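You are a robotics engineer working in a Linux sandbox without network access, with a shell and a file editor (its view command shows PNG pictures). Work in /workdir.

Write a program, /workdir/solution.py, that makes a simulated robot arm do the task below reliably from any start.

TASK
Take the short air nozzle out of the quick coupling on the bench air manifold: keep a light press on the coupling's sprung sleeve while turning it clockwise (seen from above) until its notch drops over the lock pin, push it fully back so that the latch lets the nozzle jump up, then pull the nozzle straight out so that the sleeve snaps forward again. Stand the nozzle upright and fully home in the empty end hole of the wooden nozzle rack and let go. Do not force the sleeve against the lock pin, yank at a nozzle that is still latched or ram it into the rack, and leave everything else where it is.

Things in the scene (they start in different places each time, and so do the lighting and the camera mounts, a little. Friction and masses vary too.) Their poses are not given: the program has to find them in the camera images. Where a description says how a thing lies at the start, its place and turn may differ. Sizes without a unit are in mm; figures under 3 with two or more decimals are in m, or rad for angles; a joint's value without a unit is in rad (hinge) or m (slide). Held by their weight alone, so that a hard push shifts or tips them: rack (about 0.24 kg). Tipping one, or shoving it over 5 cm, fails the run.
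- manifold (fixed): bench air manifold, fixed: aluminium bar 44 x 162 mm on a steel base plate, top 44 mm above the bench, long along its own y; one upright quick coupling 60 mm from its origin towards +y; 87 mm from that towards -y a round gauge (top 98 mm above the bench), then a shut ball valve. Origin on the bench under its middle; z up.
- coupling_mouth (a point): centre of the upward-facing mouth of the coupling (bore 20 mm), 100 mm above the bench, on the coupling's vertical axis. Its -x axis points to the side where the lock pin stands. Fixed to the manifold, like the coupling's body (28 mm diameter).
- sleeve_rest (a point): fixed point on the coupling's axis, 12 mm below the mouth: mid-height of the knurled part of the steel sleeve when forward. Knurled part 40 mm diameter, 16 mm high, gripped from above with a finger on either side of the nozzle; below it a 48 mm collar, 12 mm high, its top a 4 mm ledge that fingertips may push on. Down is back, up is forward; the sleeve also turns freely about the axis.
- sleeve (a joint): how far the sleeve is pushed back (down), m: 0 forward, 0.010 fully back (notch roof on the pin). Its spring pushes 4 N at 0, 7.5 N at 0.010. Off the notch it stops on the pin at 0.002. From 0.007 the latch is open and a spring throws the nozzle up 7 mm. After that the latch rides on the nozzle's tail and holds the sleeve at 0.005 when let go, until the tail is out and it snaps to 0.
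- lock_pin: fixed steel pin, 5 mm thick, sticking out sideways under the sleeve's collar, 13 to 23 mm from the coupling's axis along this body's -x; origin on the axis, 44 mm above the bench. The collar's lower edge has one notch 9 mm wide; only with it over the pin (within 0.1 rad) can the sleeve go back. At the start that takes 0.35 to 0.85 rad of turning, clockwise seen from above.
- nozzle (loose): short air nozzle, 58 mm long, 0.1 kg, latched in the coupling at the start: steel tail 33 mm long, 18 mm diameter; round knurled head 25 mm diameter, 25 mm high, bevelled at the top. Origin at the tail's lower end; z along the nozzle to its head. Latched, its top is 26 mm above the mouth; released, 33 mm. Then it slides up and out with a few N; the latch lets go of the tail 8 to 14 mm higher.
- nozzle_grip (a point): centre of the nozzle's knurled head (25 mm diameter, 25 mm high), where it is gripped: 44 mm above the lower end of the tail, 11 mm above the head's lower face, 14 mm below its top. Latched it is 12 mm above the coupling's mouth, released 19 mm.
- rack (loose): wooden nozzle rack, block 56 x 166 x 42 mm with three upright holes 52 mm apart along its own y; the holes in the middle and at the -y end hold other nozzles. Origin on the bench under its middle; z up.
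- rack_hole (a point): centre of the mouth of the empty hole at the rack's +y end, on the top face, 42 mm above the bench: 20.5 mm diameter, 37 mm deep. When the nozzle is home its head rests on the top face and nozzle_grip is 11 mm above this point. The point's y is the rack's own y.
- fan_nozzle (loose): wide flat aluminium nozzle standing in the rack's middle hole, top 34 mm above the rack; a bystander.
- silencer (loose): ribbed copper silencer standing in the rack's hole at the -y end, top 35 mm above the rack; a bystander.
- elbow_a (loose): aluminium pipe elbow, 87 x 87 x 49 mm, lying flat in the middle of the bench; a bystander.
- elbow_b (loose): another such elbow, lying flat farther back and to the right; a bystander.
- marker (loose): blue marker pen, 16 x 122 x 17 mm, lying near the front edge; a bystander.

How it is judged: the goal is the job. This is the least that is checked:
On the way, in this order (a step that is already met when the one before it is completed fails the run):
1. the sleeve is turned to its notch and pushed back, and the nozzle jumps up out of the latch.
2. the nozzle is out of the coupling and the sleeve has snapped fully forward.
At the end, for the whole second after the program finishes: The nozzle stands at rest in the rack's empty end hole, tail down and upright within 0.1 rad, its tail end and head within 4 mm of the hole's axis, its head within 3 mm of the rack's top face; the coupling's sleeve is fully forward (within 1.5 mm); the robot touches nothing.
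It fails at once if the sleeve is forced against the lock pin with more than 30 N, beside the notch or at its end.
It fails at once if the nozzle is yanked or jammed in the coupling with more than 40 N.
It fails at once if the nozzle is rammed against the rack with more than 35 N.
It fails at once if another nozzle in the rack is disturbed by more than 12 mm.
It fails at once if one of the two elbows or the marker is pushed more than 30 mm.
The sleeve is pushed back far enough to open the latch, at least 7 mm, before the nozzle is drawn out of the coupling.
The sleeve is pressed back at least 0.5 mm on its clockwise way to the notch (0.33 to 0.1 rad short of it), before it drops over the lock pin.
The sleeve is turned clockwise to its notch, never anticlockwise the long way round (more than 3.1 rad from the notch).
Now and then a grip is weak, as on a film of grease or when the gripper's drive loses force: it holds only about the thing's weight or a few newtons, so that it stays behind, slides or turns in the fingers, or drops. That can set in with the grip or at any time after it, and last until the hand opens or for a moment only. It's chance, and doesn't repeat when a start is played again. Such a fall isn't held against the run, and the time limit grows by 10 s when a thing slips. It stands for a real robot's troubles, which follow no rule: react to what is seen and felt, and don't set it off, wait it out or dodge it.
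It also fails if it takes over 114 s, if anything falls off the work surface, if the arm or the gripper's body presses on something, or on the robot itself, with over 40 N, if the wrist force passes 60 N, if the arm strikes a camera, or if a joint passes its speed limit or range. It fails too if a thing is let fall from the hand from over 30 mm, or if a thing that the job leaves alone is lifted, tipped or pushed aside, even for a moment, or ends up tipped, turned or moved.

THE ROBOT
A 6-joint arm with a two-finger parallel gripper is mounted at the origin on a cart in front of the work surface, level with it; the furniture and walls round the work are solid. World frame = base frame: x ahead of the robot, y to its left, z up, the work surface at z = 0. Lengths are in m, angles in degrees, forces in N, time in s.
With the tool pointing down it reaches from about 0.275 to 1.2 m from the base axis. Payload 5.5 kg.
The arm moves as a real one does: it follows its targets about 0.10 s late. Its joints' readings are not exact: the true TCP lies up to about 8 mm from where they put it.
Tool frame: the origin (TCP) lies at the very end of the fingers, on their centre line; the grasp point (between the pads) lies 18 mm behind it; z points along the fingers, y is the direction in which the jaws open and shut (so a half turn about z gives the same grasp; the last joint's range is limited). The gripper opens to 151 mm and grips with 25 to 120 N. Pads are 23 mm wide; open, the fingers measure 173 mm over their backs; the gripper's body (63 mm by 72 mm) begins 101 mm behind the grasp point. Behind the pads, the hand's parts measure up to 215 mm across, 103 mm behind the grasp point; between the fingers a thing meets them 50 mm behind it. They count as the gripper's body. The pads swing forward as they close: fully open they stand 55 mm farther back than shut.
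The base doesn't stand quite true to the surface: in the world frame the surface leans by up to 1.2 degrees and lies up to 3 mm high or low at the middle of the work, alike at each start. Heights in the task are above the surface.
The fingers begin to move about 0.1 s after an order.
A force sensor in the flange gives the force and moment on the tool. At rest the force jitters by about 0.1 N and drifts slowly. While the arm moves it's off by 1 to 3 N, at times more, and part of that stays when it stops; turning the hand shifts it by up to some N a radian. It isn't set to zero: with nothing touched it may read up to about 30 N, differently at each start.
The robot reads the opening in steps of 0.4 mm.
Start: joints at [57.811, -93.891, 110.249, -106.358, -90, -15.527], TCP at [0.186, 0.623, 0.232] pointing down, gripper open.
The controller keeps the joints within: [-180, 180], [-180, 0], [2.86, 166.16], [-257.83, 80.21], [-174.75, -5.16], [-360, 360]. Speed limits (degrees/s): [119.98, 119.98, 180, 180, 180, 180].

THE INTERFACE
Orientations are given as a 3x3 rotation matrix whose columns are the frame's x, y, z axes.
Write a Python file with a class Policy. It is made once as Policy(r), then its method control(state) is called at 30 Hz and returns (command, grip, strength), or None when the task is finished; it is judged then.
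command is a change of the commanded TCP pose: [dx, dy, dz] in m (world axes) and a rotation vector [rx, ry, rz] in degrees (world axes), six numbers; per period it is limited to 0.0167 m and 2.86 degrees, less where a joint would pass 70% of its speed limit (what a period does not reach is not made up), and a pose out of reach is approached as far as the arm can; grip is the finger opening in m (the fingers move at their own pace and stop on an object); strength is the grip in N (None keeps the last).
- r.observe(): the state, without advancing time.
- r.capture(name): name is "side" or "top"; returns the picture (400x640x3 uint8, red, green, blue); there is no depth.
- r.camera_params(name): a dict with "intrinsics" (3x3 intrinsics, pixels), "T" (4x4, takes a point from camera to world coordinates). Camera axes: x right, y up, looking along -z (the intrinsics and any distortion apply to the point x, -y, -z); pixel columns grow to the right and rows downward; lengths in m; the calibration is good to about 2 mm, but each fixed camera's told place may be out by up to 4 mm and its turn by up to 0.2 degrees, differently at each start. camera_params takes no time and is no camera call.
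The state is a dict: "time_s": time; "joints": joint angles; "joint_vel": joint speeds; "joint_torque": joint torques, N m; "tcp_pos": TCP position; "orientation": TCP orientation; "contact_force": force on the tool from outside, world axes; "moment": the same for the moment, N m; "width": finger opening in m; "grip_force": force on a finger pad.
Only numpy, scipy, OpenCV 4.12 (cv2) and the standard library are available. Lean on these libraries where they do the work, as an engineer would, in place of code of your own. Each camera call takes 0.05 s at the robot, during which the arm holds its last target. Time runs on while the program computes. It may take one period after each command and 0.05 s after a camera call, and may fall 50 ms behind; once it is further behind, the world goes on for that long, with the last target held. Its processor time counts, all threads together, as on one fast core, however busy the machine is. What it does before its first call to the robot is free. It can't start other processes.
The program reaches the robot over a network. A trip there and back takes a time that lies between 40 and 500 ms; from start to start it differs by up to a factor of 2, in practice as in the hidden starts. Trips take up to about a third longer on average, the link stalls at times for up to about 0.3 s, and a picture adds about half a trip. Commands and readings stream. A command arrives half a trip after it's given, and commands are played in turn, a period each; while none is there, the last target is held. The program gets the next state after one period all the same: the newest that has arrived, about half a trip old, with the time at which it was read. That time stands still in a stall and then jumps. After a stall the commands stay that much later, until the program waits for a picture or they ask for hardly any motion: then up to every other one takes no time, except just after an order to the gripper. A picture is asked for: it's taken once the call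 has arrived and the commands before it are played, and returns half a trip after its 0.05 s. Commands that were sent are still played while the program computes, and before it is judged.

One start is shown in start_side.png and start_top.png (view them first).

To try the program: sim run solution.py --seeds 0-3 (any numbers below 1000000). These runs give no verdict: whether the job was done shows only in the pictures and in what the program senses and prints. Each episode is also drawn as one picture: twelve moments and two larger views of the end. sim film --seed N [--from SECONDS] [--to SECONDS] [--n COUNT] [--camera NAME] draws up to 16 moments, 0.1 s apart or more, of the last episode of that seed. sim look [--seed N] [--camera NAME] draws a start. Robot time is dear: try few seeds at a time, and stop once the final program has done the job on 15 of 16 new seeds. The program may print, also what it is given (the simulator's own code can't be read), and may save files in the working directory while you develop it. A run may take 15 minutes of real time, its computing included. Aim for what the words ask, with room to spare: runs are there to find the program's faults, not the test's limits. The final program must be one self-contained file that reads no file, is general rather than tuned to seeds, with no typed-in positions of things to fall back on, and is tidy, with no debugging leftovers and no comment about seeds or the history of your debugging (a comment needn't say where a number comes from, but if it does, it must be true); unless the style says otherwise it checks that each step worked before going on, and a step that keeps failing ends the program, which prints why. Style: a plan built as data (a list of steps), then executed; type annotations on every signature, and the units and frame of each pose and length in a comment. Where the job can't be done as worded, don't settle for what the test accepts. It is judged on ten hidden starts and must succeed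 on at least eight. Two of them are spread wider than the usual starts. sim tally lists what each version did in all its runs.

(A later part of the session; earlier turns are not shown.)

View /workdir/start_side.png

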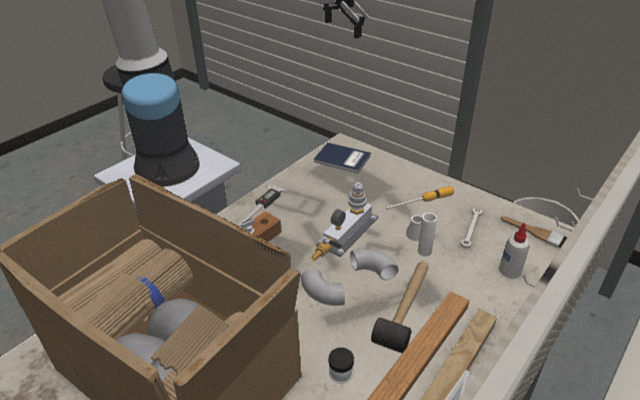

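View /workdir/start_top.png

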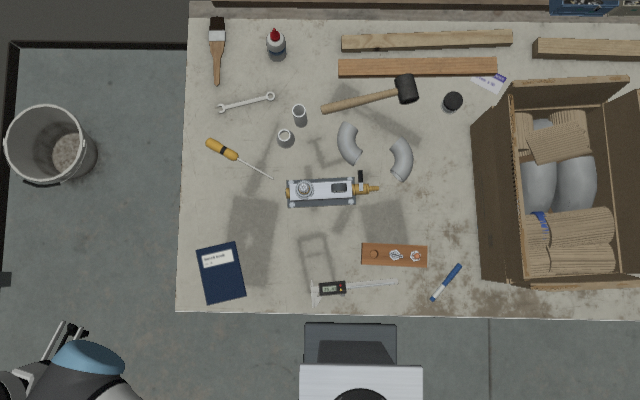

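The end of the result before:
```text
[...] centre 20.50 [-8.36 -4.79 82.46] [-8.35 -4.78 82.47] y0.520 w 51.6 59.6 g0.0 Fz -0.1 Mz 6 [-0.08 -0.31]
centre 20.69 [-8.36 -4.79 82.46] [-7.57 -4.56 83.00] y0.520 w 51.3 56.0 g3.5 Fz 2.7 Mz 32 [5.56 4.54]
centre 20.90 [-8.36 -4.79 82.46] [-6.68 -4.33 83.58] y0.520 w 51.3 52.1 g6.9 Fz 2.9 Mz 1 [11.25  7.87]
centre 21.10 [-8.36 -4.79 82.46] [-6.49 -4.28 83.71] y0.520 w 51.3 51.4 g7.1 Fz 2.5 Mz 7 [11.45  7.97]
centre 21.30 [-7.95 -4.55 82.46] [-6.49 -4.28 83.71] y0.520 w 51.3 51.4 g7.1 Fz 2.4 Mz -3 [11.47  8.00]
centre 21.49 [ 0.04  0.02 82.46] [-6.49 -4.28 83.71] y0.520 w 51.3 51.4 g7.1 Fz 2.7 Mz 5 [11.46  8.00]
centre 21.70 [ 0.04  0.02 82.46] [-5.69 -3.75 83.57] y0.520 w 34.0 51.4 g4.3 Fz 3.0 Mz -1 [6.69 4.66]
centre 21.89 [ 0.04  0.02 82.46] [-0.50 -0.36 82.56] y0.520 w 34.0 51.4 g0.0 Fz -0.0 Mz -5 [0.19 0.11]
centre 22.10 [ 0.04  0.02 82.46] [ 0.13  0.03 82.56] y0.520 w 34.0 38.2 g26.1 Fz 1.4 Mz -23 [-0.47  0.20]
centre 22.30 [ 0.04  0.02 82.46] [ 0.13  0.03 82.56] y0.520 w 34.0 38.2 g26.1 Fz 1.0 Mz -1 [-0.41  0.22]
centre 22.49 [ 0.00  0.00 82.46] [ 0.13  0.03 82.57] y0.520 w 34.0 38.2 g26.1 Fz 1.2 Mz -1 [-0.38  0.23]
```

```bash
cd /workdir; sim run solution.py --seeds 300-307 | grep -v drawn
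```

```text
seed 300: ran (79.17 s, 1.05 s of it while the program computed)
  peaks (forces smoothed over 0.04 s; joint_speed as a share of its limit): {'wrist_N': 19.39, 'joint_speed': 0.45}
  printed:
    77.3 s: done
seed 301: ran (72.78 s, 1.01 s of it while the program computed)
  peaks (forces smoothed over 0.04 s; joint_speed as a share of its limit): {'wrist_N': 18.9, 'joint_speed': 0.46}
  printed:
    70.9 s: done
seed 302: ran (82.48 s, 1.04 s of it while the program computed)
  peaks (forces smoothed over 0.04 s; joint_speed as a share of its limit): {'wrist_N': 21.13, 'joint_speed': 0.47}
  printed:
    80.5 s: done
seed 303: ran (77.13 s, 1.09 s of it while the program computed)
  peaks (forces smoothed over 0.04 s; joint_speed as a share of its limit): {'wrist_N': 19.48, 'joint_speed': 0.45}
  printed:
    75.3 s: done
seed 304: ran (86.38 s, 1.06 s of it while the program computed)
  peaks (forces smoothed over 0.04 s; joint_speed as a share of its limit): {'wrist_N': 20.55, 'joint_speed': 0.51}
  printed:
    84.3 s: done
seed 305: ran (80.57 s, 1.07 s of it while the program computed)
  peaks (forces smoothed over 0.04 s; joint_speed as a share of its limit): {'wrist_N': 20.77, 'joint_speed': 0.45}
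  printed:
    78.6 s: done
seed 306: ran (87.71 s, 1.03 s of it while the program computed)
  peaks (forces smoothed over 0.04 s; joint_speed as a share of its limit): {'wrist_N': 19.8, 'joint_speed': 0.44}
  printed:
    85.6 s: done
seed 307: ran (79.06 s, 1.05 s of it while the program computed)
  peaks (forces smoothed over 0.04 s; joint_speed as a share of its limit): {'wrist_N': 20.16, 'joint_speed': 0.51}
  printed:
    77.1 s: done
8 run
```

```bash
cd /workdir; sim run solution.py --seeds 308-315 | grep -v drawn; python3 -c "
import cv2,numpy as np,glob
for n,r in(('z',range(300,308)),('z2',range(308,316))):
  o=[cv2.imread(glob.glob(f'pics/film_*_{s}.png')[0])[675+120:675+330] for s in r]
  o=[np.hstack([i[:,170:470],i[:,780:1080]]) for i in o]
  cv2.imwrite(n+'.png',cv2.resize(np.vstack([np.hstack(o[i:i+2]) for i in range(0,8,2)]),None,fx=1.5,fy=1.5,interpolation=cv2.INTER_CUBIC))"; sim tally | tail -25
```

View /workdir/z.png

View /workdir/z2.png

```text
seed 308: ran (72.18 s, 0.92 s of it while the program computed)
  peaks (forces smoothed over 0.04 s; joint_speed as a share of its limit): {'wrist_N': 19.57, 'joint_speed': 0.48}
  printed:
    70.4 s: done
seed 309: ran (76.12 s, 0.92 s of it while the program computed)
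  peaks (forces smoothed over 0.04 s; joint_speed as a share of its limit): {'wrist_N': 18.83, 'joint_speed': 0.46}
  printed:
    74.3 s: done
seed 310: ran (89.95 s, 0.93 s of it while the program computed)
  peaks (forces smoothed over 0.04 s; joint_speed as a share of its limit): {'wrist_N': 21.95, 'joint_speed': 0.57}
  printed:
    87.9 s: done
seed 311: ran (75.85 s, 0.92 s of it while the program computed)
  peaks (forces smoothed over 0.04 s; joint_speed as a share of its limit): {'wrist_N': 19.55, 'joint_speed': 0.45}
  printed:
    74.0 s: done
seed 312: ran (79.84 s, 0.97 s of it while the program computed)
  peaks (forces smoothed over 0.04 s; joint_speed as a share of its limit): {'wrist_N': 19.36, 'joint_speed': 0.44}
  printed:
    77.9 s: done
seed 313: ran (79.51 s, 1.04 s of it while the program computed)
  peaks (forces smoothed over 0.04 s; joint_speed as a share of its limit): {'wrist_N': 19.24, 'joint_speed': 0.53}
  printed:
    77.6 s: done
seed 314: ran (74.1 s, 0.93 s of it while the program computed)
  peaks (forces smoothed over 0.04 s; joint_speed as a share of its limit): {'wrist_N': 19.56, 'joint_speed': 0.52}
  printed:
    72.3 s: done
seed 315: ran (96.49 s, 1.01 s of it while the program computed)
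  peaks (forces smoothed over 0.04 s; joint_speed as a share of its limit): {'wrist_N': 22.4, 'joint_speed': 0.46}
  printed:
    48.6 s: 'pull nozzle' failed: the grip gave way
    94.4 s: done
8 run
versions 1-7: 23 runs
version 8, t.py: 2 runs, on seeds 3,7; peak wrist force 20 N, highest fall 67 mm, largest shift of a thing to be left alone 0 mm
version 9, t.py: 2 runs, on seeds 3,7; peak wrist force 20 N, highest fall 58 mm, largest shift of a thing to be left alone 0 mm
version 10, t.py: 3 runs, on seeds 2,7,11; peak wrist force 20 N, highest fall 100 mm, largest shift of a thing to be left alone 0 mm
version 11, t.py: 2 runs, on seeds 2,11; peak wrist force 20 N, highest fall 100 mm, largest shift of a thing to be left alone 0 mm
version 12, solution.py: 8 runs, on seeds 100-107; peak wrist force 21 N, highest fall 0 mm, largest shift of a thing to be left alone 0 mm
version 13, t.py: 2 runs, on seeds 101,105; peak wrist force 0 N, highest fall 0 mm, largest shift of a thing to be left alone 0 mm
version 14, t.py: 2 runs, on seeds 101,105; peak wrist force 21 N, highest fall 0 mm, largest shift of a thing to be left alone 0 mm
version 15, t.py: 1 runs, on seeds 101; peak wrist force 21 N, highest fall 0 mm, largest shift of a thing to be left alone 0 mm
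version 16, solution.py: 8 runs, on seeds 200-207; peak wrist force 51 N, highest fall 0 mm, largest shift of a thing to be left alone 0 mm
version 17, t.py: 1 runs, on seeds 207; peak wrist force 16 N, highest fall 0 mm, largest shift of a thing to be left alone 0 mm
version 18, t.py: 2 runs, on seeds 1,207; peak wrist force 14 N, highest fall 0 mm, largest shift of a thing to be left alone 0 mm
version 19, solution.py as it stands: 16 runs, on seeds 300-315; peak wrist force 22 N, highest fall 0 mm, largest shift of a thing to be left alone 0 mm
```

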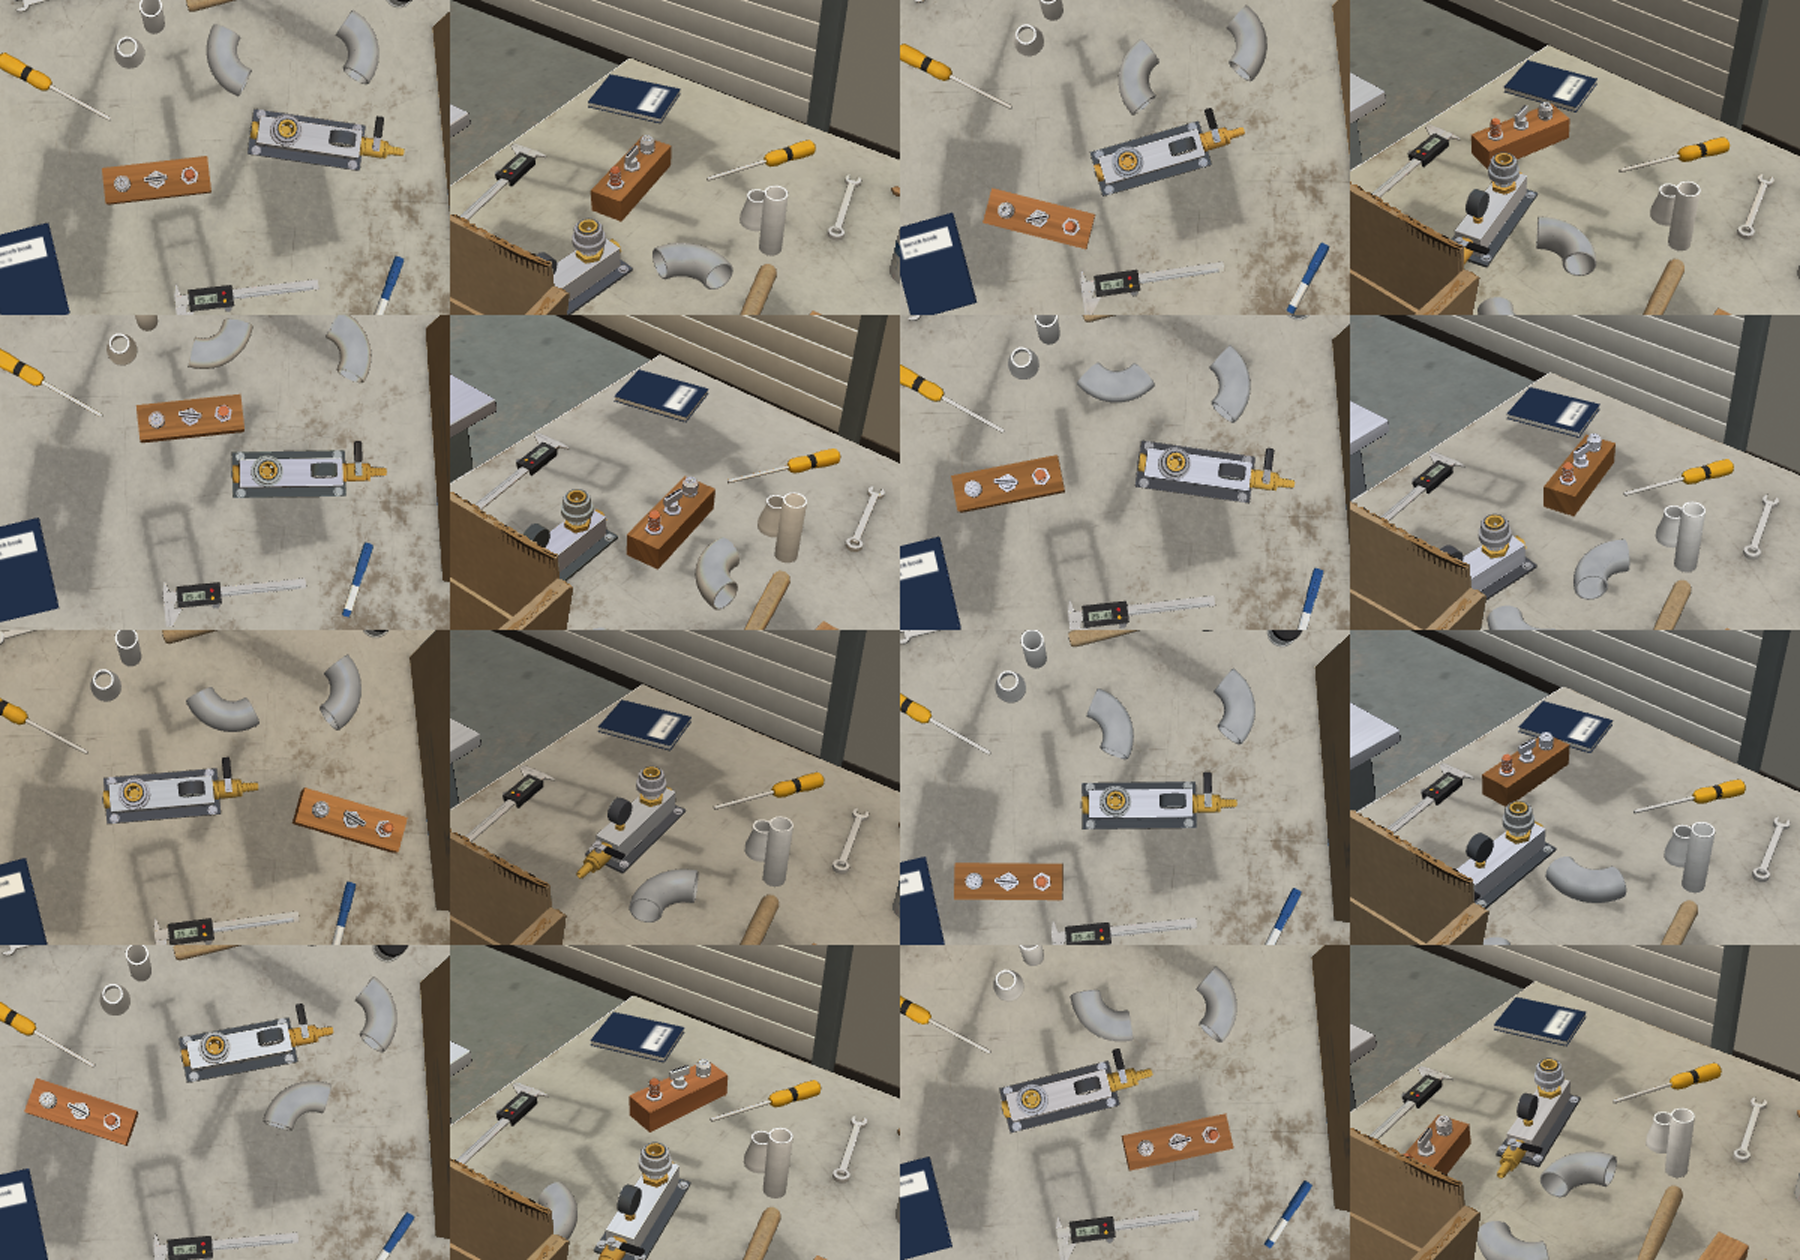

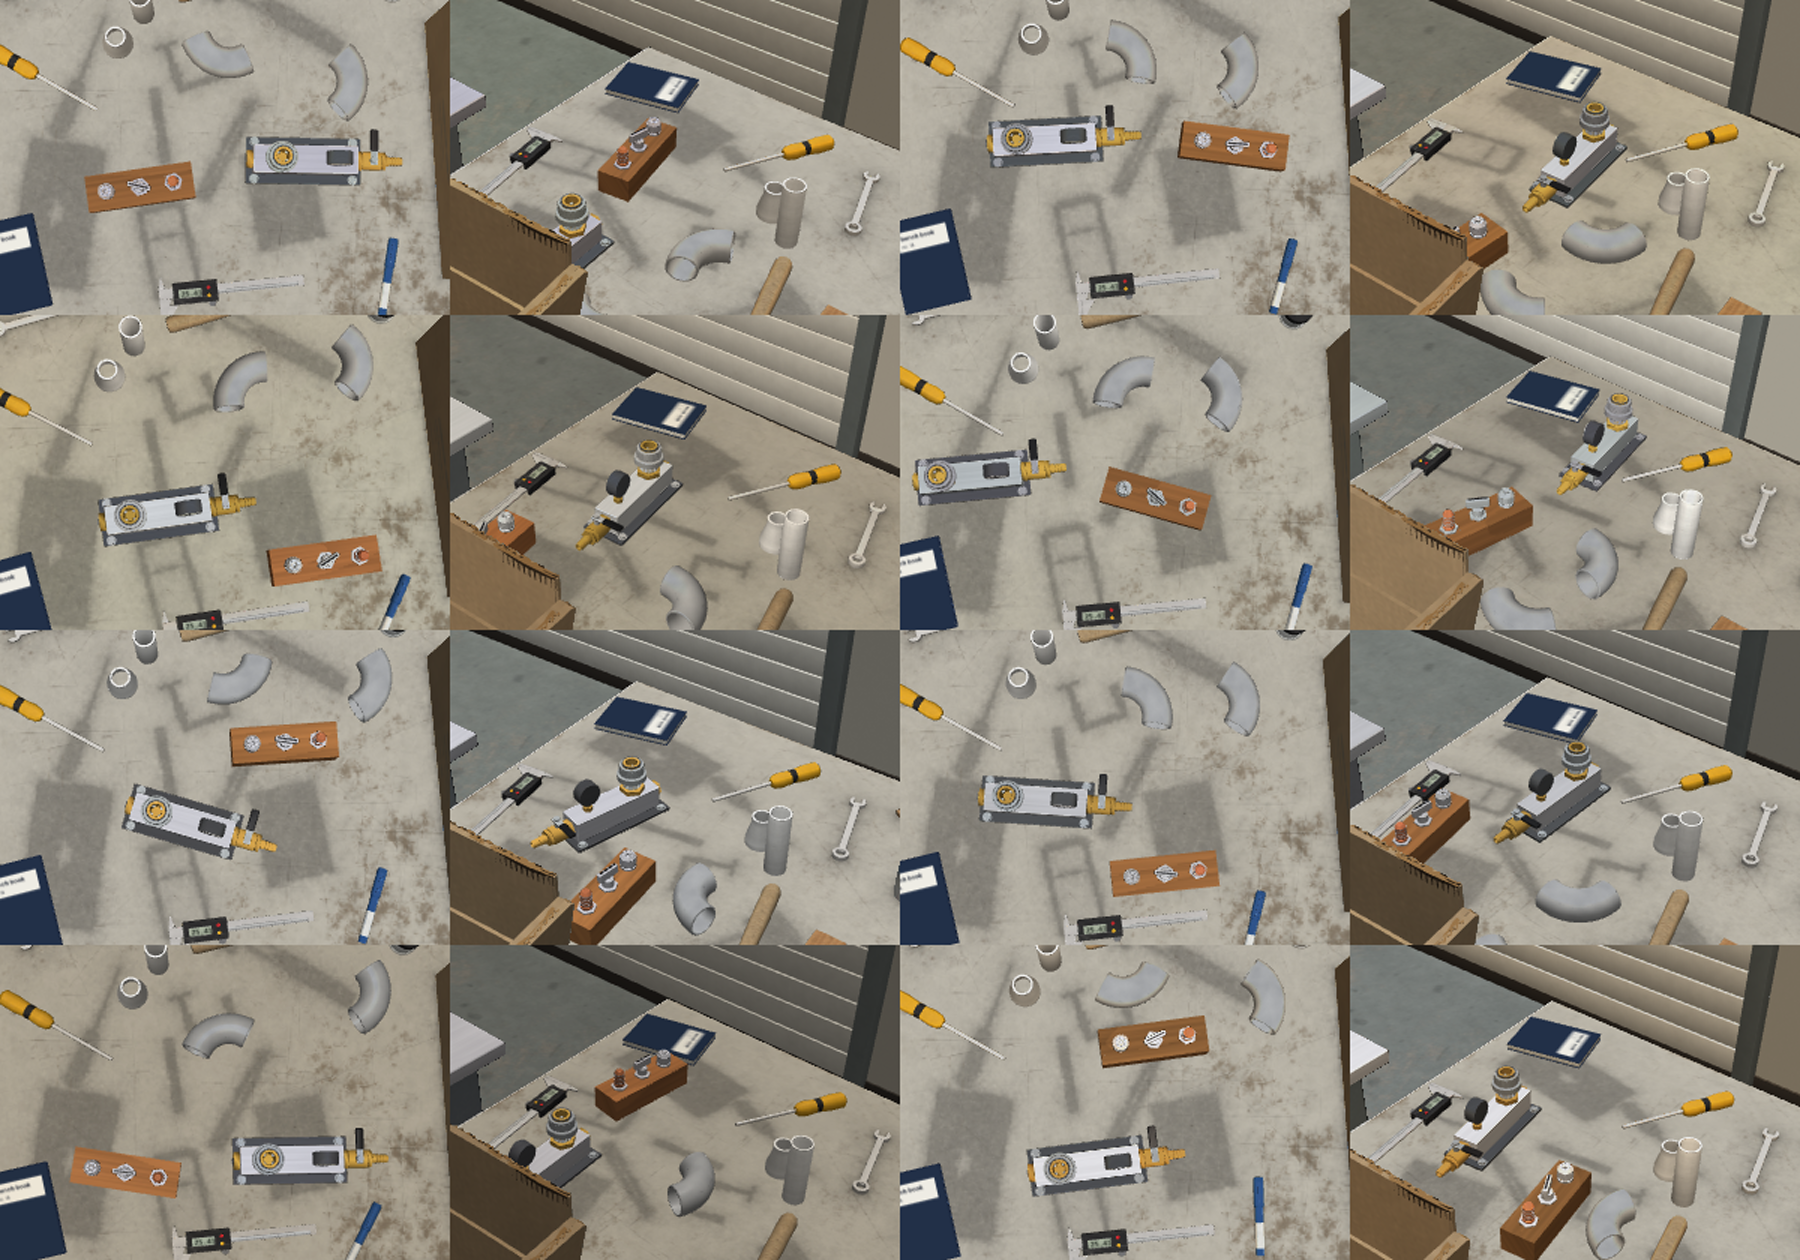

